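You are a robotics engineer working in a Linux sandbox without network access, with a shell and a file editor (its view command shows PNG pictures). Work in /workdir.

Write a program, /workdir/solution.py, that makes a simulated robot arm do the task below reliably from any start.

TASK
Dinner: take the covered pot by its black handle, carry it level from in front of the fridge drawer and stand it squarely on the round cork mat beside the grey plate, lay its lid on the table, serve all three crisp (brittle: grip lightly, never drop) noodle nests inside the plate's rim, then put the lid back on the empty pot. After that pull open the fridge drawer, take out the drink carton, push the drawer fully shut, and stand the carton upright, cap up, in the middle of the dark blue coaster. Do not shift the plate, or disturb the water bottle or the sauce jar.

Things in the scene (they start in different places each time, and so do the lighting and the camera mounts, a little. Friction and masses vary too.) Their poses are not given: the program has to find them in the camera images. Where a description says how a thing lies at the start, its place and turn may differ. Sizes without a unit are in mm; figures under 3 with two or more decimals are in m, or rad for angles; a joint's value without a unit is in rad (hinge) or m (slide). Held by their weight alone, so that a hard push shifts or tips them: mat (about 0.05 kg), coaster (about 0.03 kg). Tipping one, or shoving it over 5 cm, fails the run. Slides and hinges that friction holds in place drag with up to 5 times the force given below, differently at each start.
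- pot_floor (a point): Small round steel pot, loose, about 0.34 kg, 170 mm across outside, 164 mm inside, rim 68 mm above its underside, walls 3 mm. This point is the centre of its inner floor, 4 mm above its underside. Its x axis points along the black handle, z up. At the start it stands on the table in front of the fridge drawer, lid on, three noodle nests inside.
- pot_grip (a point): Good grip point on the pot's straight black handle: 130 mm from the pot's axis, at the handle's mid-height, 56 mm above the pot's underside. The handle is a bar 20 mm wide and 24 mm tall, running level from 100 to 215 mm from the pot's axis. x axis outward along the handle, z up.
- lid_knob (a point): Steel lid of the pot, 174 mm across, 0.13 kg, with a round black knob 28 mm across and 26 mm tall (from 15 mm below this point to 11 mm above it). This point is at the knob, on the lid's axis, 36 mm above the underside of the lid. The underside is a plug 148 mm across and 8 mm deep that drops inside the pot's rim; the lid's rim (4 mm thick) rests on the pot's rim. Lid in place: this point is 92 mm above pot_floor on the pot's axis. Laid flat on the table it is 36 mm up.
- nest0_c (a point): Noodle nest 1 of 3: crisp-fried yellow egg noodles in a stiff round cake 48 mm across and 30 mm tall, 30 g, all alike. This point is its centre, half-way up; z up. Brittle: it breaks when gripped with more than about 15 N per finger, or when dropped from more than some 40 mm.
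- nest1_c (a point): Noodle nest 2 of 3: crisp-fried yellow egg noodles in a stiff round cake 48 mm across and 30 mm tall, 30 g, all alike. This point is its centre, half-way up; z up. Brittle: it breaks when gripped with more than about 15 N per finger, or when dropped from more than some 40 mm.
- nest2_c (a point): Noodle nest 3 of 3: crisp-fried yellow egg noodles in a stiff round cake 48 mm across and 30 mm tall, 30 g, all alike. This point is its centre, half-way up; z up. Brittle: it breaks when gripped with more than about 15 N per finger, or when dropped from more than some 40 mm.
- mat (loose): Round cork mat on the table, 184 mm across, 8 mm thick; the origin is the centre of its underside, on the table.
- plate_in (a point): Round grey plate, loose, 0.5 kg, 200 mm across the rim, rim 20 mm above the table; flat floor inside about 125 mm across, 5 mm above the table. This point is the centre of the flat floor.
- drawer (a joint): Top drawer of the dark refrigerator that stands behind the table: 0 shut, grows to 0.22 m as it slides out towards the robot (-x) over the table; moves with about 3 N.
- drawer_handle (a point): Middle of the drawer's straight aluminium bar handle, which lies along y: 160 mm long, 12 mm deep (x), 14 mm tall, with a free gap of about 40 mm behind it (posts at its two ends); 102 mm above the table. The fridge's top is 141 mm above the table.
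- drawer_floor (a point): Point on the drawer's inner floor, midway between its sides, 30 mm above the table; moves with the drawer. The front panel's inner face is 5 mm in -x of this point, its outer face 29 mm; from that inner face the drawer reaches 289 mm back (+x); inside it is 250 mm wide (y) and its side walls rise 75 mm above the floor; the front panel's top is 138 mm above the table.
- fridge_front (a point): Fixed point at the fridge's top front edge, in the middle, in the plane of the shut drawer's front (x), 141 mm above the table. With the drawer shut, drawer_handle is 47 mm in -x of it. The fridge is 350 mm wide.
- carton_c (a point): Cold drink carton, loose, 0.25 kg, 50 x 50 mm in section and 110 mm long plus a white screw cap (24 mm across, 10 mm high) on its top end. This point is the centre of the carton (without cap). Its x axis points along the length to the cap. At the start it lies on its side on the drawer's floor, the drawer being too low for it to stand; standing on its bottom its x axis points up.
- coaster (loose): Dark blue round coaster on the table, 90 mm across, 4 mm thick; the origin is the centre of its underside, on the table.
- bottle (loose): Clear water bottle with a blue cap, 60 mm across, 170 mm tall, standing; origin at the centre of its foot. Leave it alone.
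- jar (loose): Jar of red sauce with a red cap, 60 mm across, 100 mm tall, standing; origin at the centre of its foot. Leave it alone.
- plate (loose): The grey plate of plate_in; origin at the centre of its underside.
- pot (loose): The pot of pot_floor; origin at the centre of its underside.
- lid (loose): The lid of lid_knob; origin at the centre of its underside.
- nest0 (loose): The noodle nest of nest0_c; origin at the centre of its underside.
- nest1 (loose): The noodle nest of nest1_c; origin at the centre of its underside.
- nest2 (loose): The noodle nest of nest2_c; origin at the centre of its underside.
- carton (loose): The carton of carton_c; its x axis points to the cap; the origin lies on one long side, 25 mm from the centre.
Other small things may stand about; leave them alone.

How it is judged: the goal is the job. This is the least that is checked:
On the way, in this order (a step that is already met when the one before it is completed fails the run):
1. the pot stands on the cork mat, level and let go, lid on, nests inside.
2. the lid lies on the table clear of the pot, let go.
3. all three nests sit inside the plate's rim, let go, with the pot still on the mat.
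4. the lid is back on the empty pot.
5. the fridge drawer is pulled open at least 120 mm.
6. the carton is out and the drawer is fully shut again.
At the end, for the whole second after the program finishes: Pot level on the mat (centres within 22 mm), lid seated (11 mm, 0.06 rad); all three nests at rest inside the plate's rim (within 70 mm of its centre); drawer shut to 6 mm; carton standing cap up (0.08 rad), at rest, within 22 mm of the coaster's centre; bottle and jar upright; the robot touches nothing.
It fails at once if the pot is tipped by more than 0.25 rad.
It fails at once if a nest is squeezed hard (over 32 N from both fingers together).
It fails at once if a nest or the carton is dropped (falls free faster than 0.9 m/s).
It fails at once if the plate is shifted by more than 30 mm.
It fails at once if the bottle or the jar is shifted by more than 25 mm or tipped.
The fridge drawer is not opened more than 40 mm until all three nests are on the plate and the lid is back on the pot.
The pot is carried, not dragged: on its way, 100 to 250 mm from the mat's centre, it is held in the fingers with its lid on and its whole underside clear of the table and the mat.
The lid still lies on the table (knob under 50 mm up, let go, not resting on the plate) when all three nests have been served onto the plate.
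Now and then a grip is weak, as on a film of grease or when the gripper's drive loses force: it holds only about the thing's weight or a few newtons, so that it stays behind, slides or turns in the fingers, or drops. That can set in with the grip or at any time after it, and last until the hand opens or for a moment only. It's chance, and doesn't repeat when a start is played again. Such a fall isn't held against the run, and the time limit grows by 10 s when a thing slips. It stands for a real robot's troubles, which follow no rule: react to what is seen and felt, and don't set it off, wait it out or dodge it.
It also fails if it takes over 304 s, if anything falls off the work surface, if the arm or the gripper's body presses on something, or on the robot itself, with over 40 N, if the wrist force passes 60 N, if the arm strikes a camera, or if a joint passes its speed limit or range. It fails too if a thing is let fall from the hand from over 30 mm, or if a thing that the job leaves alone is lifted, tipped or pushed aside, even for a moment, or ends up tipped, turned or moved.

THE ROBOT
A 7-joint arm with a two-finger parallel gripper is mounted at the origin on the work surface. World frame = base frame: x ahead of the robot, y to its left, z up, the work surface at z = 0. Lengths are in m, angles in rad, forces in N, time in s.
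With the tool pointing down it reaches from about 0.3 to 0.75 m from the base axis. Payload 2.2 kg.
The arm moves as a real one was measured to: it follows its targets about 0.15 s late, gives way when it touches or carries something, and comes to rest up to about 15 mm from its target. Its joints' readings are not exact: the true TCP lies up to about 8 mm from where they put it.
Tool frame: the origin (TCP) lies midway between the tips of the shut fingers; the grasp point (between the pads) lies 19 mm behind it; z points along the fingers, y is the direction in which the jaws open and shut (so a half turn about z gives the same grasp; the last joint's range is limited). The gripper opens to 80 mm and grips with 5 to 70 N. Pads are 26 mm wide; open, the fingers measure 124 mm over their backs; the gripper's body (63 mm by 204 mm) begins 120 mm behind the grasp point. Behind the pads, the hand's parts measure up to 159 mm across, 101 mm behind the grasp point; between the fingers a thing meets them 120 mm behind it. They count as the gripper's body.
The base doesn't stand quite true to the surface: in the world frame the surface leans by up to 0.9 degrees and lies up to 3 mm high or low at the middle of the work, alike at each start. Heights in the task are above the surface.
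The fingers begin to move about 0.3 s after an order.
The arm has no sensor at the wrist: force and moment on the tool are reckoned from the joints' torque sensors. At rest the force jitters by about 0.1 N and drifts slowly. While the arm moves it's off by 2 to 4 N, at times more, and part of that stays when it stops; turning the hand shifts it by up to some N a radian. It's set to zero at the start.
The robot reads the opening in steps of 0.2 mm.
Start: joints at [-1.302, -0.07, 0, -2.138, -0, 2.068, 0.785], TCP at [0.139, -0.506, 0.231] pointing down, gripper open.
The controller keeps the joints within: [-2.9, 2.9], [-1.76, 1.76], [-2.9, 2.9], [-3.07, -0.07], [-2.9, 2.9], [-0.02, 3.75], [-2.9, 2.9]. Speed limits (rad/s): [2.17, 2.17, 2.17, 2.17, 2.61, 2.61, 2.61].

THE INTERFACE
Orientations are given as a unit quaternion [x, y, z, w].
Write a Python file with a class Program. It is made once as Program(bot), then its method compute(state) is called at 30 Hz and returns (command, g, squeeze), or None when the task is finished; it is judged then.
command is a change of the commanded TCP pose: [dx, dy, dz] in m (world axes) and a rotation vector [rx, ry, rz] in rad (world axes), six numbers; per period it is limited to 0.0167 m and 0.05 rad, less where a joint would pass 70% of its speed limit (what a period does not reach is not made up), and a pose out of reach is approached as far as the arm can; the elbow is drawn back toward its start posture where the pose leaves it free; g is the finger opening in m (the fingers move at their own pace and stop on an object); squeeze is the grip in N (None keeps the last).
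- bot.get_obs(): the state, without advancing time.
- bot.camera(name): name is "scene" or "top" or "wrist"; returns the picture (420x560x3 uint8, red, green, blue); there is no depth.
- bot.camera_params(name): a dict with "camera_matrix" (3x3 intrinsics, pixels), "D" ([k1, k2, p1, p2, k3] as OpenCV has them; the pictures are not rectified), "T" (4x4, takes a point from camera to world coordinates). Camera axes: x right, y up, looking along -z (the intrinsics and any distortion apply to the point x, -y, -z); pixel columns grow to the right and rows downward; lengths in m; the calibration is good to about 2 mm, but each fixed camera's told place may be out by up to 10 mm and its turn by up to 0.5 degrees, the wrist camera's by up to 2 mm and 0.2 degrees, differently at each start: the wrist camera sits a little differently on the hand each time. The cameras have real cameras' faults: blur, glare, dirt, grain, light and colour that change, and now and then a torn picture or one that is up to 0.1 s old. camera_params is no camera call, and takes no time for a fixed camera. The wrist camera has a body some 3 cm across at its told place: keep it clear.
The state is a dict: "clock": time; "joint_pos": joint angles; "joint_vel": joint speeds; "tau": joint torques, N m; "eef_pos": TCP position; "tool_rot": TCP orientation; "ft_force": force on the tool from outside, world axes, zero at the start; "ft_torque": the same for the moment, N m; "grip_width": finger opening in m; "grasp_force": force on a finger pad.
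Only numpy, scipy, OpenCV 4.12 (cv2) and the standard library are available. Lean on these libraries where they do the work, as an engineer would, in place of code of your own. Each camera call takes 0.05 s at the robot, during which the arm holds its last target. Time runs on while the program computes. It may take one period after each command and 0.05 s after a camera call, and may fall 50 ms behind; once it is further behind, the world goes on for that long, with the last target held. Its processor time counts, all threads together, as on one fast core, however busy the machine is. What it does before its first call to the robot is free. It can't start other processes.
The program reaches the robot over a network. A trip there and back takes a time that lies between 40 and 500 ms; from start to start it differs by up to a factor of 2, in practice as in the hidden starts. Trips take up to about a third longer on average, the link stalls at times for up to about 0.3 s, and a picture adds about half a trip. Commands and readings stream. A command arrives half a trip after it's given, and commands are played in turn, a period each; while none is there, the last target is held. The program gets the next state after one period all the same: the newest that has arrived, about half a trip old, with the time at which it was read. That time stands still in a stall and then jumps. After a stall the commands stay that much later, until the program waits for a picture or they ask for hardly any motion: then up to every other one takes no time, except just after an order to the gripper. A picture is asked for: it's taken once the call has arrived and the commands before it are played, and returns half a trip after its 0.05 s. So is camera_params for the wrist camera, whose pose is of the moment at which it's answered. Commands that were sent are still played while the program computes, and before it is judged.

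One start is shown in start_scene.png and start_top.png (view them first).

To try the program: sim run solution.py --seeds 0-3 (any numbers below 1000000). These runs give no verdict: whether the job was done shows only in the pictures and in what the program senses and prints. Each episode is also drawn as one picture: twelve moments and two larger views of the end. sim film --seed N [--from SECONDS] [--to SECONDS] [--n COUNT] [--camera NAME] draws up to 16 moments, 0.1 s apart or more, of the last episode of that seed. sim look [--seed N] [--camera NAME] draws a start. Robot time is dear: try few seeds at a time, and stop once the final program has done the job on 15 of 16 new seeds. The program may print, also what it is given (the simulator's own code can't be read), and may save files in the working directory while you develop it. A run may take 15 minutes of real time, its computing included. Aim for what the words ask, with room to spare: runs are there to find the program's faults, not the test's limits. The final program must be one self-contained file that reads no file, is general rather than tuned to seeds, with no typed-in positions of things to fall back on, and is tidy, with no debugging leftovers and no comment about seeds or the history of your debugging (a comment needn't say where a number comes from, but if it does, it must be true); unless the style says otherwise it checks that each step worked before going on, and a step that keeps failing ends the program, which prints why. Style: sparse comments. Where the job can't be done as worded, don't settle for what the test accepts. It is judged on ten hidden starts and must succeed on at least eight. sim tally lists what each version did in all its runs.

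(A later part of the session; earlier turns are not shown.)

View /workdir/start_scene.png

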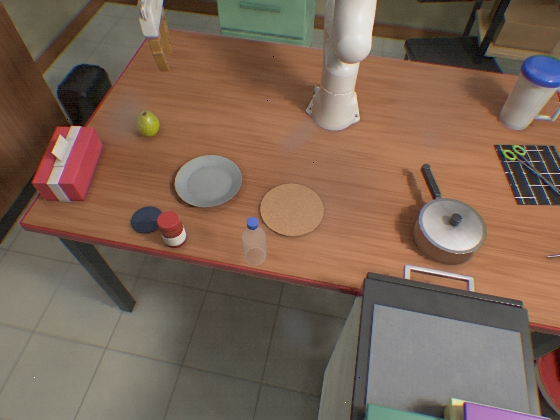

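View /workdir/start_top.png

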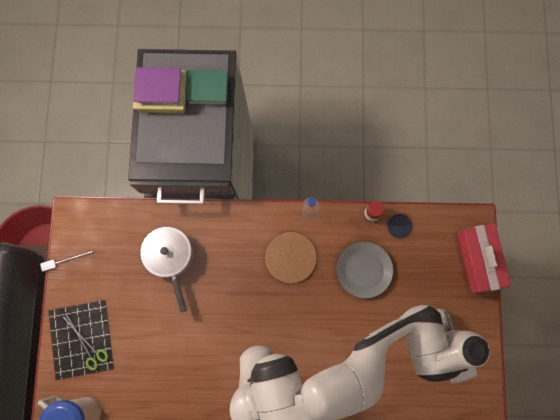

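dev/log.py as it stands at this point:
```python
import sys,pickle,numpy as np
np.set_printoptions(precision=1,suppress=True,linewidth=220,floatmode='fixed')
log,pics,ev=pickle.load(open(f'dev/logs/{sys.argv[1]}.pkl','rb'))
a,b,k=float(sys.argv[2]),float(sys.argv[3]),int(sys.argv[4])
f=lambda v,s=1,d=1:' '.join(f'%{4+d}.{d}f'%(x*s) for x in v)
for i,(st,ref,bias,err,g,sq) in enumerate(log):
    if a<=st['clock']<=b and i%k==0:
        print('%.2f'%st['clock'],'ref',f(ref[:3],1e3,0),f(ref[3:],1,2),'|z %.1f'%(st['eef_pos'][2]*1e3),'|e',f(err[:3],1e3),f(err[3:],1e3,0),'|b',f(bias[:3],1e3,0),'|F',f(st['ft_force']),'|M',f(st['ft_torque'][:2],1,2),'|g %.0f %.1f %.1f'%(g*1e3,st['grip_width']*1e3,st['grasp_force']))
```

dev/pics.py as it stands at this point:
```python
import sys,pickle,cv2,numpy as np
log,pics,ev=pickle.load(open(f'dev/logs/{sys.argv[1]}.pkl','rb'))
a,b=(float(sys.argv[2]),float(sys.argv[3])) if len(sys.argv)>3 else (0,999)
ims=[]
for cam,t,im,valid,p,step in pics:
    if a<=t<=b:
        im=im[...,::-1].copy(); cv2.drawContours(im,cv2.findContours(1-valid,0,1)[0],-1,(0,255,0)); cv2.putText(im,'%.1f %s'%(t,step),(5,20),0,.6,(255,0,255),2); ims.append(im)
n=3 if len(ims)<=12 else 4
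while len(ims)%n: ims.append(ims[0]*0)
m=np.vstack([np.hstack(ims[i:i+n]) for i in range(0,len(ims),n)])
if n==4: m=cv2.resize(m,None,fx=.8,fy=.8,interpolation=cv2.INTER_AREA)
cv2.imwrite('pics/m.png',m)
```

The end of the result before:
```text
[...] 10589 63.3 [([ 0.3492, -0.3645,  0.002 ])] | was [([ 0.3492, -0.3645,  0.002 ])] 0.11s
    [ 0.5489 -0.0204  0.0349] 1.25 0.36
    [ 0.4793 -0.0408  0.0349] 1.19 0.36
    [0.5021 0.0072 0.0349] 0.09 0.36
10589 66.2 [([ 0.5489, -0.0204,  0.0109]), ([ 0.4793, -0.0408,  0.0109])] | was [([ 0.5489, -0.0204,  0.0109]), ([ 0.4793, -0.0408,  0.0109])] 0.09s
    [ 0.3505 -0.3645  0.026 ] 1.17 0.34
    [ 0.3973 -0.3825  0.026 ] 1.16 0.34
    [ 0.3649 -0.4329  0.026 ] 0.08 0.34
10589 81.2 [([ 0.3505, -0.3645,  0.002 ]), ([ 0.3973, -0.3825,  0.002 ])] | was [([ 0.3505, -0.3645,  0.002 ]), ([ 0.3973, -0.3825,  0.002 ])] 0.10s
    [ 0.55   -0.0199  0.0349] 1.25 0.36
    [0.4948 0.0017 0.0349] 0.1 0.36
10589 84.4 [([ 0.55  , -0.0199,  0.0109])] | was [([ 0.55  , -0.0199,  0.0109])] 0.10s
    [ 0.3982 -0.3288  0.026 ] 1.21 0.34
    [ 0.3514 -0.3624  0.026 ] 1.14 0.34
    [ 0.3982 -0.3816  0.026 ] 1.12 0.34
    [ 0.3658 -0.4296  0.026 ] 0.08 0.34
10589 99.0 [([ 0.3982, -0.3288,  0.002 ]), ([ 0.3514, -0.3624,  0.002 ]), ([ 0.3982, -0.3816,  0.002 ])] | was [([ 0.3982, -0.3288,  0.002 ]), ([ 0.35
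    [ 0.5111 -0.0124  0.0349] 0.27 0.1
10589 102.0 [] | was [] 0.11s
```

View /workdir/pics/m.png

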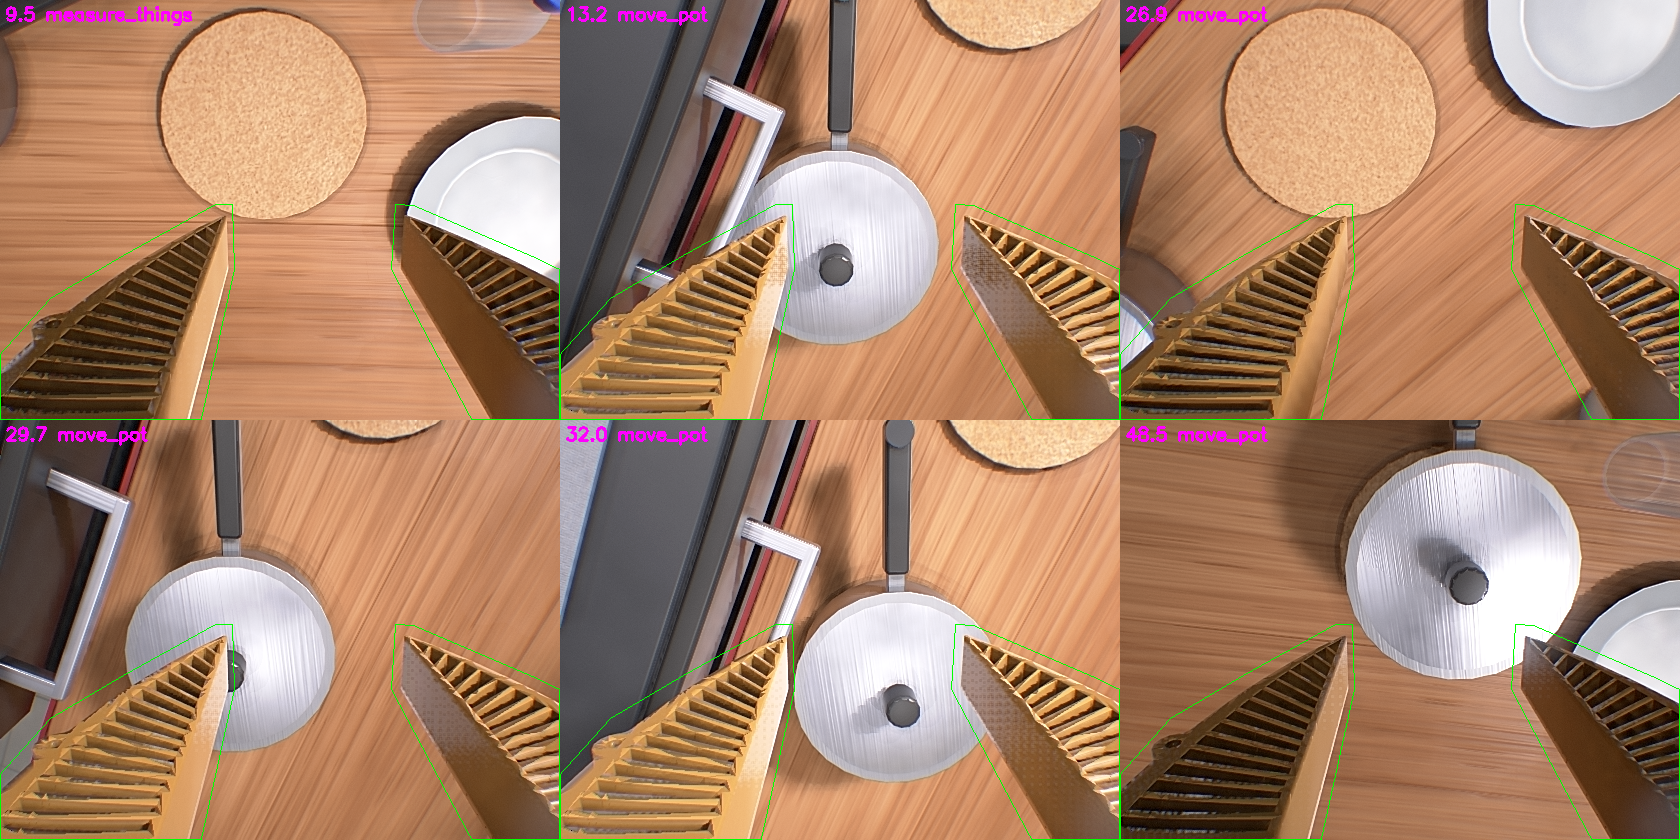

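```bash
cd /workdir; python3 dev/log.py 18944 119.5 126.5 6; python3 dev/log.py 10589 151.5 156.5 6; python3 dev/pics.py 34143 59 84; cat dev/c_task.py
```

View /workdir/pics/m.png

```text
119.69 ref  594  286  126   1.57   0.00 |z 156.7 |e   3.6   1.3  -2.9   12  -28  -22 |b    4    2    1 |F  -1.1  -0.4   0.5 |M  -0.06   0.07 |g 31 38.6 0.0
119.89 ref  594  286  118   1.57   0.00 |z 130.0 |e   1.7   3.4  -3.8    7  -16  -11 |b    5    3    1 |F  -2.2   0.2  -0.8 |M  -0.11  -0.05 |g 31 31.2 0.0
120.09 ref  594  286  118   1.57   0.00 |z 117.0 |e  -0.1   1.9   1.2    3   -5   -5 |b    5    5    1 |F  -2.2  -0.8   0.2 |M  -0.18   0.20 |g 31 31.0 0.0
120.29 ref  594  286  115   1.57   0.00 |z 117.7 |e  -2.0  -0.6   0.5    1    4   -2 |b    4    5    2 |F  -1.5  -0.0   0.6 |M  -0.10   0.12 |g 31 31.0 0.0
120.49 ref  594  286  107   1.57   0.00 |z 117.2 |e  -2.0  -0.2  -2.2    4    5   -1 |b    3    5    2 |F  -1.2   0.0   1.0 |M  -0.10   0.15 |g 31 31.0 0.0
120.69 ref  594  286   98   1.57   0.00 |z 111.7 |e   0.4   1.4  -4.3    6    4   -1 |b    3    5    1 |F  -0.8  -0.7   0.3 |M  -0.12   0.05 |g 31 31.0 0.0
120.89 ref  594  286   91   1.57   0.00 |z 102.5 |e   1.8   1.9  -4.3    6    3   -1 |b    3    6    1 |F  -1.6  -2.1  -0.3 |M  -0.15   0.03 |g 31 31.0 0.0
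121.09 ref  594  286   88   1.57   0.00 |z 94.1 |e   1.2   1.1  -3.2    3    3    2 |b    4    6    1 |F  -2.3  -0.8   0.0 |M  -0.12   0.11 |g 31 31.0 0.0
121.29 ref  594  286   88   1.57   0.00 |z 90.3 |e   0.7   0.4  -2.0    1    3    4 |b    4    7   -0 |F  -2.1  -0.6   0.2 |M  -0.15   0.20 |g 31 31.0 0.3
121.49 ref  594  286   88   1.57   0.00 |z 90.2 |e   0.7   0.2  -2.0    1    3    6 |b    5    7   -1 |F  -1.1  -0.3   0.1 |M  -0.13   0.10 |g 31 31.0 0.2
121.69 ref  594  286   88   1.57   0.00 |z 89.8 |e   0.8   0.2  -1.6    1    2    7 |b    5    7   -2 |F  -1.5  -0.8   0.2 |M  -0.14   0.12 |g 0 31.0 0.3
121.89 ref  594  286   88   1.57   0.00 |z 88.9 |e   1.1   0.2  -0.7    1    2    7 |b    5    7   -2 |F  -1.6   0.4   0.3 |M  -0.10   0.17 |g 0 31.0 0.4
122.09 ref  594  286   88   1.57   0.00 |z 88.9 |e   0.7   0.2  -0.6    1    3    8 |b    5    7   -2 |F  -0.4   0.3   0.2 |M  -0.10   0.06 |g 0 25.6 0.0
122.29 ref  594  286   88   1.57   0.00 |z 87.7 |e   3.7   0.0   0.5    2   -5   10 |b    5    7   -2 |F  -8.0  -1.0   4.0 |M  -0.65   1.90 |g 0 9.8 39.9
122.49 ref  589  286   88   1.57   0.00 |z 87.7 |e   3.8   0.0   0.5    1   -6   12 |b    5    7   -2 |F  -8.4  -1.3   5.2 |M  -0.77   1.89 |g 0 9.8 39.9
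122.69 ref  573  286   88   1.57   0.00 |z 87.6 |e  -1.3  -0.0   0.6    2   -6   11 |b    5    7   -2 |F  -2.3  -1.8   4.0 |M  -0.87   0.20 |g 0 9.8 39.9
122.89 ref  555  286   88   1.57   0.00 |z 87.6 |e -15.9  -0.3   0.7   -2    8    9 |b    5    7   -1 |F   3.4  -3.3   3.8 |M  -1.24  -1.25 |g 0 9.8 40.0
123.09 ref  537  286   88   1.57   0.00 |z 87.5 |e -18.8  -0.3   0.7   -1    9    0 |b    5    7   -1 |F   3.9  -4.1   3.3 |M  -1.34  -1.20 |g 0 9.8 40.0
123.29 ref  519  286   88   1.57   0.00 |z 87.4 |e -17.8  -0.3   0.9    2    6   -2 |b    5    7   -1 |F   4.4  -4.0   3.1 |M  -1.14  -1.19 |g 0 9.8 40.1
123.49 ref  501  286   88   1.57   0.00 |z 87.3 |e -18.1  -0.3   1.0    4    5   -3 |b    5    7   -1 |F   2.3  -3.0   3.3 |M  -0.97  -1.07 |g 0 9.8 40.1
123.69 ref  483  286   88   1.57   0.00 |z 87.2 |e -18.5  -0.2   1.1    5    5   -3 |b    5    7   -0 |F   2.1  -3.6   2.6 |M  -0.81  -1.12 |g 0 9.8 40.1
123.89 ref  465  286   88   1.57   0.00 |z 87.1 |e -18.7  -0.3   1.2    6    5   -3 |b    5    7    0 |F   3.3  -2.2   2.6 |M  -0.69  -1.11 |g 0 9.8 40.1
124.09 ref  447  286   88   1.57   0.00 |z 87.0 |e -18.7  -0.3   1.3    4    3   -3 |b    5    7    1 |F   2.5  -2.7   2.3 |M  -0.65  -1.08 |g 0 9.8 40.1
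124.29 ref  429  286   88   1.57   0.00 |z 86.9 |e -18.4  -0.4   1.3    3    1   -3 |b    5    7    1 |F   3.3  -1.6   2.7 |M  -0.63  -0.97 |g 0 9.8 40.1
124.49 ref  411  286   88   1.57   0.00 |z 86.8 |e -18.0  -0.4   1.4    2    0   -3 |b    5    7    2 |F   3.8  -2.9   0.9 |M  -0.63  -1.20 |g 0 9.8 40.1
124.69 ref  393  286   88   1.57   0.00 |z 86.7 |e -17.6  -0.5   1.5    2   -1   -2 |b    5    6    2 |F   3.1  -1.9  -1.5 |M  -0.54  -1.48 |g 0 9.8 40.1
124.89 ref  387  286   88   1.57   0.00 |z 86.7 |e -17.3  -0.5   1.5    2   -1   -2 |b    5    6    3 |F   2.7  -2.7  -1.6 |M  -0.48  -1.26 |g 0 9.8 40.1
125.09 ref  380  286   88   1.57   0.00 |z 86.7 |e -12.6  -0.5   1.6    0   -1   -2 |b    5    6    4 |F   2.9  -0.8  -2.2 |M  -0.17  -1.01 |g 0 9.8 40.1
125.29 ref  381  286   88   1.57   0.00 |z 86.7 |e -14.6  -0.6   1.6   -1   -1   -1 |b    5    6    4 |F   2.3  -0.7  -1.9 |M  -0.22  -1.07 |g 0 9.8 40.1
125.49 ref  393  287   87   1.57   0.00 |z 86.7 |e  -9.5  -0.5   1.2   -1   -1   -1 |b    5    6    4 |F   0.7  -0.6  -3.6 |M  -0.19  -0.70 |g 0 9.8 40.1
125.69 ref  397  287   87   1.57   0.00 |z 86.8 |e   2.4  -0.2   0.2   -4   -3    5 |b    5    6    4 |F  -4.8   0.9  -4.3 |M   0.30   0.97 |g 31 9.8 40.0
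125.89 ref  397  287   87   1.57   0.00 |z 86.8 |e   5.3  -0.1  -0.2   -5   -3    8 |b    5    6    4 |F  -5.7   0.4  -3.4 |M   0.24   1.14 |g 31 9.8 40.0
126.09 ref  397  287   87   1.57   0.00 |z 87.9 |e   3.0  -0.0  -1.2   -7   -1   10 |b    5    6    4 |F  -1.9  -1.3  -0.9 |M  -0.17   0.09 |g 31 15.2 0.2
126.29 ref  397  287   87   1.57   0.00 |z 90.9 |e  -1.8  -0.6  -4.2  -11    5   11 |b    5    6    3 |F  -7.1  -1.6   1.9 |M  -0.52   1.13 |g 31 30.1 2.5
126.49 ref  397  287   95   1.57   0.00 |z 90.8 |e  -1.7  -0.7  -4.0  -11    5   11 |b    4    6    1 |F  -6.2  -1.8   1.8 |M  -0.62   0.94 |g 31 30.9 2.0
151.60 ref  345  311   84   1.57   0.00 |z 88.2 |e  -1.8   0.8  -3.9    1    3   -3 |b    4    4   -2 |F   4.0   0.1   0.4 |M  -0.04  -0.41 |g 0 0.5 0.0
151.80 ref  353  311   84   1.57   0.00 |z 85.5 |e  -0.3   1.3  -1.1    1    3   -5 |b    4    5   -3 |F   4.7  -0.3   0.2 |M  -0.10  -0.49 |g 0 0.5 0.0
152.00 ref  369  311   84   1.57   0.00 |z 84.2 |e   3.5   2.0   0.2   -2    8   -2 |b    4    5   -3 |F   4.2   0.7   0.8 |M   0.06  -0.40 |g 0 0.5 0.0
152.20 ref  387  311   84   1.57   0.00 |z 85.8 |e   3.2   2.7  -1.4   -6   16   -1 |b    4    6   -3 |F   4.8  -0.8   0.7 |M  -0.16  -0.47 |g 0 0.5 0.0
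152.40 ref  405  311   84   1.57   0.00 |z 84.6 |e   9.7   1.8  -0.2   -3    9   -2 |b    4    7   -3 |F  -6.1  -3.3   8.0 |M  -1.11   2.46 |g 0 0.5 6.4
152.60 ref  423  311   84   1.57   0.00 |z 85.2 |e  16.8   2.1  -0.9   -1   -2   -2 |b    4    8   -4 |F  -7.1  -2.4   6.0 |M  -0.77   2.75 |g 0 0.5 6.2
152.80 ref  441  311   84   1.57   0.00 |z 85.2 |e  15.8   2.1  -0.9    1   -4   -1 |b    4    9   -4 |F  -6.6  -3.2   5.8 |M  -0.99   2.59 |g 0 0.5 6.2
153.00 ref  459  311   84   1.57   0.00 |z 85.3 |e  15.7   2.2  -0.9    3   -4   -1 |b    4   10   -4 |F  -6.1  -4.4   6.2 |M  -1.20   2.52 |g 0 0.5 6.3
153.20 ref  477  311   84   1.57   0.00 |z 85.3 |e  16.1   2.2  -1.0    5   -4   -0 |b    4   11   -5 |F  -7.1  -5.8   7.8 |M  -1.30   2.72 |g 0 0.5 6.3
153.40 ref  495  311   84   1.57   0.00 |z 85.3 |e  16.1   2.3  -1.0    6   -3    0 |b    4   12   -5 |F  -7.7  -4.5   7.1 |M  -1.26   2.74 |g 0 0.5 6.3
153.60 ref  513  311   84   1.57   0.00 |z 85.4 |e  16.2   2.3  -1.0    7   -2    1 |b    4   13   -5 |F  -8.0  -4.7   7.5 |M  -1.35   2.77 |g 0 0.5 6.4
153.80 ref  531  311   84   1.57   0.00 |z 85.4 |e  16.3   2.3  -1.1    7   -2    1 |b    4   14   -6 |F  -7.7  -5.3   7.7 |M  -1.51   2.72 |g 0 0.5 6.5
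154.00 ref  549  311   84   1.57   0.00 |z 85.5 |e  16.5   2.2  -1.1    7   -3    1 |b    4   15   -6 |F  -7.7  -5.9   6.8 |M  -1.75   2.65 |g 0 0.5 6.5
154.20 ref  567  311   84   1.57   0.00 |z 85.5 |e  16.7   2.2  -1.2    7   -3    2 |b    4   16   -6 |F  -6.6  -6.0   7.5 |M  -1.80   2.55 |g 0 0.5 6.6
154.40 ref  582  311   84   1.57   0.00 |z 85.6 |e  16.8   2.2  -1.2    7   -3    2 |b    4   17   -7 |F  -7.6  -5.8   9.0 |M  -1.74   2.73 |g 0 0.5 6.7
154.60 ref  587  311   84   1.57   0.00 |z 85.4 |e  15.1   2.1  -1.1    7   -3    2 |b    4   18   -7 |F  -7.6  -7.2  10.6 |M  -2.05   2.60 |g 0 0.5 6.8
154.80 ref  594  311   84   1.57   0.00 |z 85.4 |e  12.8   1.9  -1.1    7   -5    3 |b    4   19   -8 |F  -7.9  -8.1  11.0 |M  -2.34   2.64 |g 0 0.5 6.8
155.00 ref  600  311   84   1.57   0.00 |z 85.6 |e  18.3   2.0  -1.2    9  -15    3 |b    4   20   -8 |F -11.6  -9.6  12.2 |M  -2.62   3.70 |g 0 0.5 8.8
155.20 ref  607  311   84   1.57   0.00 |z 85.6 |e  25.0   2.2  -1.3   11  -26    2 |b    4   21   -9 |F -14.7 -10.5  14.0 |M  -2.82   4.71 |g 0 0.5 10.9
155.40 ref  614  311   84   1.57   0.00 |z 85.7 |e  31.7   2.2  -1.3   11  -32    1 |b    4   22  -10 |F -18.3 -10.7  15.8 |M  -2.99   5.73 |g 0 0.5 12.9
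155.60 ref  621  311   84   1.57   0.00 |z 85.6 |e  38.3   2.1  -1.3    9  -33    2 |b    4   23  -10 |F -21.1 -11.4  16.6 |M  -3.21   6.51 |g 0 0.5 14.4
155.80 ref  612  311   85   1.57   0.00 |z 85.6 |e  45.0   2.0  -1.2    8  -34    3 |b    4   23  -10 |F -23.6 -12.0  17.7 |M  -3.38   7.15 |g 0 0.5 15.6
156.00 ref  591  310   85   1.57   0.00 |z 85.1 |e  36.3   1.5  -0.6    8  -35    2 |b    4   23  -10 |F -19.5 -13.7  21.3 |M  -3.81   5.97 |g 0 0.5 14.3
156.20 ref  569  309   85   1.57   0.00 |z 84.6 |e  16.6   0.1   0.3    0  -23    1 |b    4   23  -10 |F  -8.4 -13.5  18.4 |M  -3.78   2.77 |g 0 0.5 8.6
156.40 ref  557  309   86   1.57   0.00 |z 78.0 |e  -0.7 -10.9   7.4  -26   13  -13 |b    4   23  -10 |F   4.7  -2.2   1.1 |M  -0.52  -0.36 |g 0 0.5 0.6
# ---------------------------------------------------------------- the job

class Program:
    def __init__(self, bot):
        self.arm = Arm(bot)
        self.rough, self.things = {}, {}
        self.levels = {}
        self.handle = self.lid_yaw = None
        self.nests_in_pot, self.nests_on_plate = [], []
        self.lost = None
        self.glance = 0
        self.unloaded, self.wide = 0.0, OPEN
        self.script = self.run()

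    def compute(self, state):
        self.arm.state = state
        try:
            return next(self.script), self.arm.opening, self.arm.squeeze
        except StopIteration:
            return None

    def run(self):
        try:
            for step in (self.find_things, self.measure_things, self.move_pot, self.remove_lid):
                yield from self.attempt(step)
            for _ in range(6):
                if len(self.nests_on_plate) < 3:
                    yield from self.attempt(self.serve_nest)
            if len(self.nests_on_plate) < 3:
                raise Failed("the nests do not stay on the plate")
            for step in (self.replace_lid, self.open_drawer, self.take_out_carton, self.shut_drawer, self.serve_carton):
                yield from self.attempt(step)
            print("Dinner is served.")
        except Failed as reason:
            print("Stopped:", reason)
        yield from self.arm.rest()

    def attempt(self, step, tries=5):
        for self.glance in range(tries):
            try:
                return (yield from step())
            except Retry as trouble:
                reason = f"{step.__name__}: {trouble}"
                print(reason)
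                yield from self.recover()
        raise Failed(f"{reason} ({tries} tries)")

    def recover(self):
        """After a slip, put down whatever is still in the fingers and note where that was."""
        arm = self.arm
        if arm.watch is None:
            return
        arm.watch = None
        self.lost = arm.position
        yield from arm.move(pose(arm.position, *arm.ref[3:]), speed=0.25, trim=False)
        yield from arm.wait(arm.lag)
        if arm.width > arm.opening + 0.004:
            zero = self.unloaded
            yield from arm.creep(-UP, arm.ref[2] - self.ground(arm.ref, 0.008)[2], 0.025,
                                 lambda: arm.force(3)[2] - zero > 3)
        yield from arm.fingers(self.wide)
        yield from arm.move(arm.shifted(0.05 * UP), speed=0.1)

    # ---- what is known about the scene

    def ground(self, point, height=0.0):
        """The point at this height above the table, whose lean is fitted to the things measured on it."""
        samples = np.array(list(self.levels.values()) or [np.zeros(3)])
        middle = samples.mean(0)
        d = samples - middle
        slope = np.linalg.solve(d[:, :2].T @ d[:, :2] + 0.03 * np.eye(2), d[:, :2].T @ d[:, 2])
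        return at(point, middle[2] + (np.asarray(point)[:2] - middle[:2]) @ slope + height)

    def tall_things(self):
        bottle, jar = self.things["bottle"], self.things["jar"]
        return [(self.ground(bottle, 0.172), 0.02), (self.ground(bottle, 0.155), 0.03), (self.ground(jar, 0.102), 0.03)]

    def pot_shape(self):
        pot = self.things["pot"]
        handle = [(self.ground(pot + r * unit(self.handle), 0.078), 0.012) for r in np.arange(0.1, 0.22, 0.015)]
        return [(self.ground(pot, 0.09), 0.088), (self.ground(pot, 0.116), 0.014)] + handle

    def fridge_distance(self, points):
        """Distance in plan from the shut fridge and its handle."""
        d = points[..., :2] - self.things["bar"][:2]
        return np.minimum(*(np.hypot(np.maximum(front - d[..., 0], 0), np.maximum(abs(d[..., 1]) - half, 0))
                            for front, half in ((-0.006, 0.085), (BAR_TO_FRONT, 0.175))))

    def before_fridge(self, distance):
        """A place on the strip of table that the pot has left free."""
        return self.ground(self.things["bar"] - (distance, 0, 0))

    def look(self, point, yaw=None, height=CRUISE):
        """Wrist picture with the point clear of the open fingers; each retry looks from elsewhere, against glare."""
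        arm = self.arm
        if yaw is None:
            yaw = np.clip(arm.ref[3], bearing(point) - 0.8, bearing(point) + 0.8)
        goal = pose(at(point, height), yaw)
        ahead, aside = GLANCES[self.glance % len(GLANCES)]
        ahead += 0.15 * (height - CAMERA[2] - point[2])
        goal[:2] += attitude(goal).apply((ahead, aside, 0) - CAMERA)[:2]
        goal[:2] *= max(1, 0.3 / gap(goal, (0, 0)))
        if np.abs(goal - arm.ref).max() > 0.015 or arm.opening < OPEN:
            def open_when_clear():
                if arm.ref[2] > height - 0.03:
                    arm.opening = OPEN
            yield from arm.move(*arm.route(goal, height), stop=open_when_clear)
            yield from arm.rest()
        return arm.picture("wrist")

    def locate(self, view, name, search=0.05):
        """Measure a round thing that stands on the table."""
        radius, height = ROUND[name]
        guess = self.ground(self.things[name], height)
        centre, share = find_circle(view, guess, radius, search)
        if share < 0.3 or abs(centre[2] - guess[2]) > 0.025:
            raise Retry(f"the {name} is not where it should be")
        if radius > 0.08:
            self.levels.setdefault(name, centre - height * UP)
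        self.things[name] = view.onto(centre, self.ground(centre, height)[2])

    def find_things(self):
        yield from self.arm.wait(self.glance)
        view = self.arm.picture("top")
        self.rough = survey(view, self.arm.picture("scene"))
        self.things = dict(self.rough)
        self.handle, contrast = find_pot_handle(view, at(self.things["pot"], 0))
        if contrast < 0.05:
< truncated lines 189-446 >
...f replace_lid(self):
        if gap(self.things["lid"], self.things["pot"]) > 0.18 and self.lost is None:
            if (yield from self.sight_open_pot(self.lid_yaw)):
                raise Retry("the pot is not empty")
        seat = self.ground(self.things["pot"], MAT_TOP + 0.072)
        lid = yield from self.move_lid(self.lid_yaw, seat, 0.016)
        if gap(lid, seat) > 0.007 or abs(lid[2] - seat[2]) > 0.008:
            raise Retry("the lid is not seated")

    # ---- the nests

    def sight_open_pot(self, yaw):
        guess = self.ground(self.things["pot"], MAT_TOP + POT_RIM)
        view = yield from self.look(guess, yaw)
        rim, share = find_circle(view, guess, 0.0845, 0.025)
        if share < 0.25:
            raise Retry("the open pot is not in sight")
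        pot = self.things["pot"] = view.onto(rim, guess[2])
        self.nests_in_pot = find_nests(view, self.ground(pot, MAT_TOP + POT_FLOOR), 0.068)
        return self.nests_in_pot

    def sight_plate(self):
        """Count the nests on the plate, looking twice if some are unaccounted for; returns those on its slope."""
        nests = []
        for _ in range(2):
            view = yield from self.look(self.things["plate"])
            self.locate(view, "plate", 0.03)
            nests = max(find_nests(view, self.ground(self.things["plate"], PLATE_FLOOR), 0.085), nests, key=len)
            if len(nests) + len(self.nests_in_pot) >= 3:
                break
            self.glance += 1
        self.nests_on_plate = [n for n in nests if gap(n, self.things["plate"]) < 0.058]
        return [n for n in nests if gap(n, self.things["plate"]) >= 0.058]

    def nest_yaw(self, nest, others, in_pot=False):
        pot = self.ground(self.things["pot"], MAT_TOP + POT_RIM)

        def wall(hands):
            room = np.where(hands[..., 2] < pot[2] + 0.006, 0.082 - gap(hands, pot), 1)
            return np.minimum(room.min(-1), 0.01)
        obstacles = [(n + NEST_HEIGHT * UP, NEST_RADIUS) for n in others if n is not nest]
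        return self.best_yaw(nest + NEST_GRIP * UP, NEST_OPENING, None,
                             obstacles + ([] if in_pot else self.pot_shape()), wall if in_pot else None)

    def choose_from_pot(self):
        def easiest():
            plans = [(n, *self.nest_yaw(n, self.nests_in_pot, True)) for n in self.nests_in_pot]
            return max(plans, key=lambda p: p[2])[:2]

        yaw = easiest()[1] if self.nests_in_pot else self.lid_yaw
        for _ in range(2):
            if not (yield from self.sight_open_pot(yaw)):
                return None
            nest, yaw = easiest()
            if abs(yaw - self.arm.ref[3]) < 0.7:
                break
        return nest, yaw

    def choose_stray(self):
        """A nest that has ended up on the plate's slope or on the table."""
        strays = yield from self.sight_plate()
        if len(self.nests_on_plate) == 3:
            return None
        if strays:
            nest = strays[0] + 0.005 * UP
            return nest, self.nest_yaw(nest, self.nests_on_plate)[0]
        middle = (self.things["pot"] + self.things["plate"]) / 2
        for place in (middle, middle - (0.12, 0, 0), middle + (0.12, 0, 0)):
            view = yield from self.look(self.ground(place), height=0.3)
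            for nest in find_nests(view, self.ground(place), 0.2, 0.78):
                if min(gap(nest, self.things["pot"]), gap(nest, self.things["plate"])) > 0.105:
                    yaw, _ = self.nest_yaw(nest, [])
                    for close in find_nests((yield from self.look(nest, yaw)), self.ground(nest), 0.03):
                        return close, yaw
        raise Retry("a nest is missing")

    def free_slot(self):
        """The next of three evenly spread places on the plate's floor, and the yaw to use there."""
        plate, served = self.ground(self.things["plate"], PLATE_FLOOR), self.nests_on_plate
        layouts = []
        for angle in np.radians(np.arange(0, 120, 10)):
            for radius in (0.034, 0.042):
                slots = plate + radius * unit(angle + np.arange(3) * 2 * np.pi / 3)
                room = np.min([gap(slots, n) for n in served] + [np.full(3, 0.058)], 0)
                keep = np.argsort(-room)[:3 - len(served)]
                tall = clearance(slots[keep], self.tall_things())
                layouts.append((room[keep].min() - 0.3 * radius + 0.01 * tall, slots[keep]))
        plans = [(slot, *self.nest_yaw(slot, served)) for slot in max(layouts, key=lambda l: l[0])[1]]
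        return max(plans, key=lambda p: p[2])[:2]

    def serve_nest(self):
        lost, self.lost = self.lost, None
        if lost is not None and gap(lost, self.things["pot"]) > 0.06:
            yield from self.sight_plate()
            if len(self.nests_on_plate) == 3:
                return
        chosen = (yield from self.choose_from_pot()) or (yield from self.choose_stray())
        if chosen is None:
            return
        nest, yaw = chosen
        clear = self.ground(self.things["pot"], MAT_TOP + POT_RIM + 0.036)[2]
        yield from self.pick(pose(nest + NEST_GRIP * UP, yaw), 0.032, NEST_OPENING, (0.026, 0.056), 8, "nest", 0.15)
        self.nests_in_pot = [n for n in self.nests_in_pot if n is not nest]
        yield from self.lift(0.03, 0.08)
        slot, yaw = self.free_slot()
        goal = pose(slot + NEST_GRIP * UP, yaw)
        yield from self.travel(goal + np.r_[0.04 * UP, 0, 0], clear, NEST_RADIUS, 0.25)
        yield from self.arm.settle(0.004, 0.5)
        yield from self.set_down(goal, margin=0.006, speed=0.014)
        yield from self.release()
        yield from self.lift(0.03, 0.08)
        before = len(self.nests_on_plate)
        yield from self.sight_plate()
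        if len(self.nests_on_plate) <= before:
            raise Retry("the nest is not on the plate")

    # ---- the drawer

    def sight_bar(self, guess, yaw, search=0.03):
        guess = self.ground(guess, BAR_HEIGHT)
        bar, contrast = find_bar((yield from self.look(guess, yaw, 0.23)), guess + 0.005 * UP, (search, 0.04), 0.001)
        if contrast < 0.3:
            raise Retry("the drawer's handle is not in sight")
        return at(bar, guess[2])

    def open_drawer(self):
        arm, things = self.arm, self.things
        yaw = np.pi / 2
        bar = yield from self.sight_bar(things.get("pulled", things["bar"]), yaw, 0.06 if "pulled" in things else 0.03)
        if "pulled" not in things:
            things["bar"] = bar
        things["pulled"] = bar.copy()
        goal = things["bar"][0] - 0.205
        if bar[0] > goal + 0.025:
            yield from self.pick(pose(bar - 0.015 * UP, yaw), 0.03, 0.031, (0.005, 0.018), 40, "drawer's handle", 0.17)
            zero, width = arm.force()[0], arm.width

            def pulled(short):
                things["pulled"][0] = arm.position[0]
                return arm.position[0] < goal + short or arm.force()[0] - zero > 28
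            yield from arm.creep(-unit(0), bar[0] - goal + 0.05, 0.09, lambda: pulled(0.035))
            yield from arm.creep(-unit(0), 0.07, 0.04, lambda: pulled(0.008))
            yield from arm.relax()
            pulled(0)
            held = abs(arm.width - width) < 0.003
            yield from self.release()
            yield from self.lift(0.035)
            if not held:
                things["pulled"] = yield from self.sight_bar(things["pulled"], yaw, 0.06)
        if things["pulled"][0] > goal + 0.025:
            raise Retry("the drawer is not open far enough")
        self.lost = None

    def shut_drawer(self):
        arm, things = self.arm, self.things
        shut, bar = things["bar"], things["pulled"]
        yaw = np.pi / 2
        arm.opening, arm.squeeze = 0.0, 60
        yield from self.travel(pose(self.ground(bar - (0.05, 0, 0), BAR_HEIGHT - 0.019), yaw), 0.19, speed=0.25)
        yield from arm.settle(0.004, 0.6)
        zero = arm.force(8)[0]

        def resisted():
            return zero - arm.force()[0] > 25
        yield from arm.creep(unit(0), shut[0] - bar[0] + 0.08, 0.09,
                             lambda: resisted() or arm.position[0] > shut[0] - 0.05)
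        yield from arm.creep(unit(0), 0.1, 0.035, resisted)
        things["pulled"] = at(arm.position + (0.019, 0, 0), shut[2])
        yield from arm.move(pose(arm.position - (0.02, 0, 0), yaw), speed=0.15, trim=False)
        things["pulled"] = yield from self.sight_bar(things["pulled"], yaw)
        if things["pulled"][0] < shut[0] - 0.003:
            raise Retry("the drawer is not shut")

    # ---- the carton

    def sight_carton(self, places, yaw=None):
        """Find the carton near one of these points of a floor; returns (standing, underside, bearing)."""
        if self.lost is not None:
            places = [self.ground(self.lost)] + places
            self.lost = None
        for floor in places:
            for search in (0.14, 0.03):
                view = yield from self.look(floor + 0.08 * UP, yaw, 0.24)
                base, angle, score = find_standing_carton(view, floor, search)
                standing = score > 0.5
                if not standing:
                    base, angle, score = find_lying_carton(view, floor, search)
                    if score < 0.46:
                        break
                if gap(base, floor) < 0.06:
                    return standing, base, angle
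                floor = base
        raise Retry("the carton is not in sight")

    def lay_carton(self, base, angle, standing, obstacles=()):
        """Move the carton to the table before the fridge, a lying one with its cap away from the robot."""
        spot = self.before_fridge(0.31)
        half_turns = np.pi * np.arange(-2, 3)
        yaws = angle + (half_turns if not standing else np.r_[half_turns, half_turns + np.pi / 2])
        grip = (0.078 if standing else 0.014) * UP
        yaw, _ = self.best_yaw(base + grip, 0.074, yaws, obstacles)
        ends = bearing(spot) + yaw - angle + 2 * np.pi * np.arange(-2, 3)
        end = bearing(spot) if standing else min(ends[wrist_allows(spot, ends)], key=lambda y: abs(y - yaw))
        yield from self.pick(pose(base + grip, yaw), 0.045, 0.074, (0.042, 0.058), 35, "carton", 0.18)
        yield from self.lift(0.03)
        yield from self.travel(pose(spot + grip + 0.03 * UP, end), spot[2] + grip[2] + 0.17, 0.06, 0.28)
        yield from self.set_down(pose(spot + grip, end), 2.5)
        yield from self.release()
        yield from self.lift(0.045)
        return spot

    def take_out_carton(self):
        bar = self.things["pulled"]
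        panel = bar[0] + BAR_TO_FRONT
        inside = self.ground(bar + (0.15, 0, 0), DRAWER_FLOOR)
        self.lost = None
        standing, base, angle = yield from self.sight_carton([inside, self.before_fridge(0.31)], 0.0)
        if base[0] > panel and abs(base[1] - bar[1]) < 0.125:
            front = [(self.ground((panel + 0.012, y), 0.138), 0.012) for y in bar[1] + np.arange(-0.17, 0.18, 0.01)]
            spot = yield from self.lay_carton(base, angle, standing, front)
            standing, base, angle = yield from self.sight_carton([spot], bearing(spot))
        if base[0] > bar[0]:
            raise Retry("the carton is in the drawer's way")
        self.things["carton"] = base

    def stand_carton(self, base, angle):
        """Grip the lying carton with the hand leaning over its cap, and swing it upright."""
        arm = self.arm
        angle = bearing(unit(angle))
        grasp = pose(base + 0.02 * UP - 0.011 * unit(angle), angle, -0.8)
        yield from self.pick(grasp, 0.055, 0.076, (0.042, 0.058), 45, "carton", 0.12)
        held = attitude(grasp).inv().apply(base + 0.025 * UP - grasp[:3])
        spot = self.before_fridge(0.19)
        goal = pose(spot + 0.055 * UP, bearing(spot) + 1.35, grasp[4] + np.pi / 2)
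        goal[:3] -= attitude(goal).apply(held)
        above = goal + np.r_[0.032 * UP, 0, 0]
        turned = pose(at(grasp[:3] + (above[:3] - grasp[:3]) / 2, above[2]), goal[3], grasp[4] / 2)
        yield from arm.move(arm.shifted(0.04 * UP), turned, above, speed=0.2, spin=0.9, pivot=held)
        yield from arm.settle(0.005, 0.6)
        yield from self.set_down(goal, 2.5, 0.014)
        yield from self.release()
        yield from arm.move(arm.shifted(-0.075 * attitude(goal).apply(UP)), speed=0.12)
        self.things["carton"] = spot

    def carry_carton(self, base, angle):
        """Take the standing carton by its top to the coaster, round the food rather than over it."""
        arm, coaster = self.arm, self.ground(self.things["coaster"], 0.004)
        grip = 0.078 * UP
        end, _ = self.best_yaw(coaster + grip, 0.074)
        yaw, _ = self.best_yaw(base + grip, 0.074, angle + np.pi / 2 * np.arange(-4, 5))
        yield from self.pick(pose(base + grip, yaw), 0.045, 0.074, (0.042, 0.058), 40, "carton", 0.18)
        goal = pose(coaster + grip, end)
        if gap(base, coaster) < 0.05:
            goal[3] = yaw
            yield from self.lift(0.02)
        else:
            height = self.ground(self.things["pot"], 0.22)[2]
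            ways = [np.array([base, 0.3 * unit(0.0), r * unit(a), coaster])
                    for r in (0.3, 0.4, 0.5) for a in bearing(coaster) * np.array([0.5, 0.75, 1.0, 1.25])]
            way = min(ways, key=self.exposure)
            share = np.r_[0, np.cumsum(gap(way[1:], way[:-1]))]
            yaws = yaw + (end - yaw) * share / share[-1]
            yield from self.lift(0.02)
            yield from arm.move(*(pose(at(p, height), y) for p, y in zip(way, yaws)),
                                goal + np.r_[0.04 * UP, 0, 0], speed=0.3)
        self.things["carton"] = coaster
        yield from self.set_down(goal, 2.5)
        yield from self.release()
        yield from self.lift(0.05)

    def exposure(self, way):
        """Length of a path, with what lies over other things counted many times."""
        points = np.linspace(way[:-1], way[1:], 20)
        over = sum(ramp(gap(points, self.things[name]) - radius, 0.05, 0)
                   for name, radius in (("pot", 0.09), ("plate", 0.1), ("jar", 0.08), ("bottle", 0.1)))
        return gap(way[1:], way[:-1]) @ (1 + 10 * over.mean(0))

    def serve_carton(self):
        for _ in range(6):
            places = [self.ground(self.things["carton"]), self.before_fridge(0.25)]
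            standing, base, angle = yield from self.sight_carton(places)
            self.things["carton"] = base
            if standing and gap(base, self.things["coaster"]) < 0.012:
                return
            if standing:
                yield from self.carry_carton(base, angle)
            elif gap(base, self.before_fridge(0.31)) < 0.04 and unit(angle) @ unit(bearing(base)) > 0.95:
                yield from self.stand_carton(base, angle)
            else:
                self.things["carton"] = yield from self.lay_carton(base, angle, False, self.pot_shape())
        raise Retry("the carton does not end up on the coaster")
```

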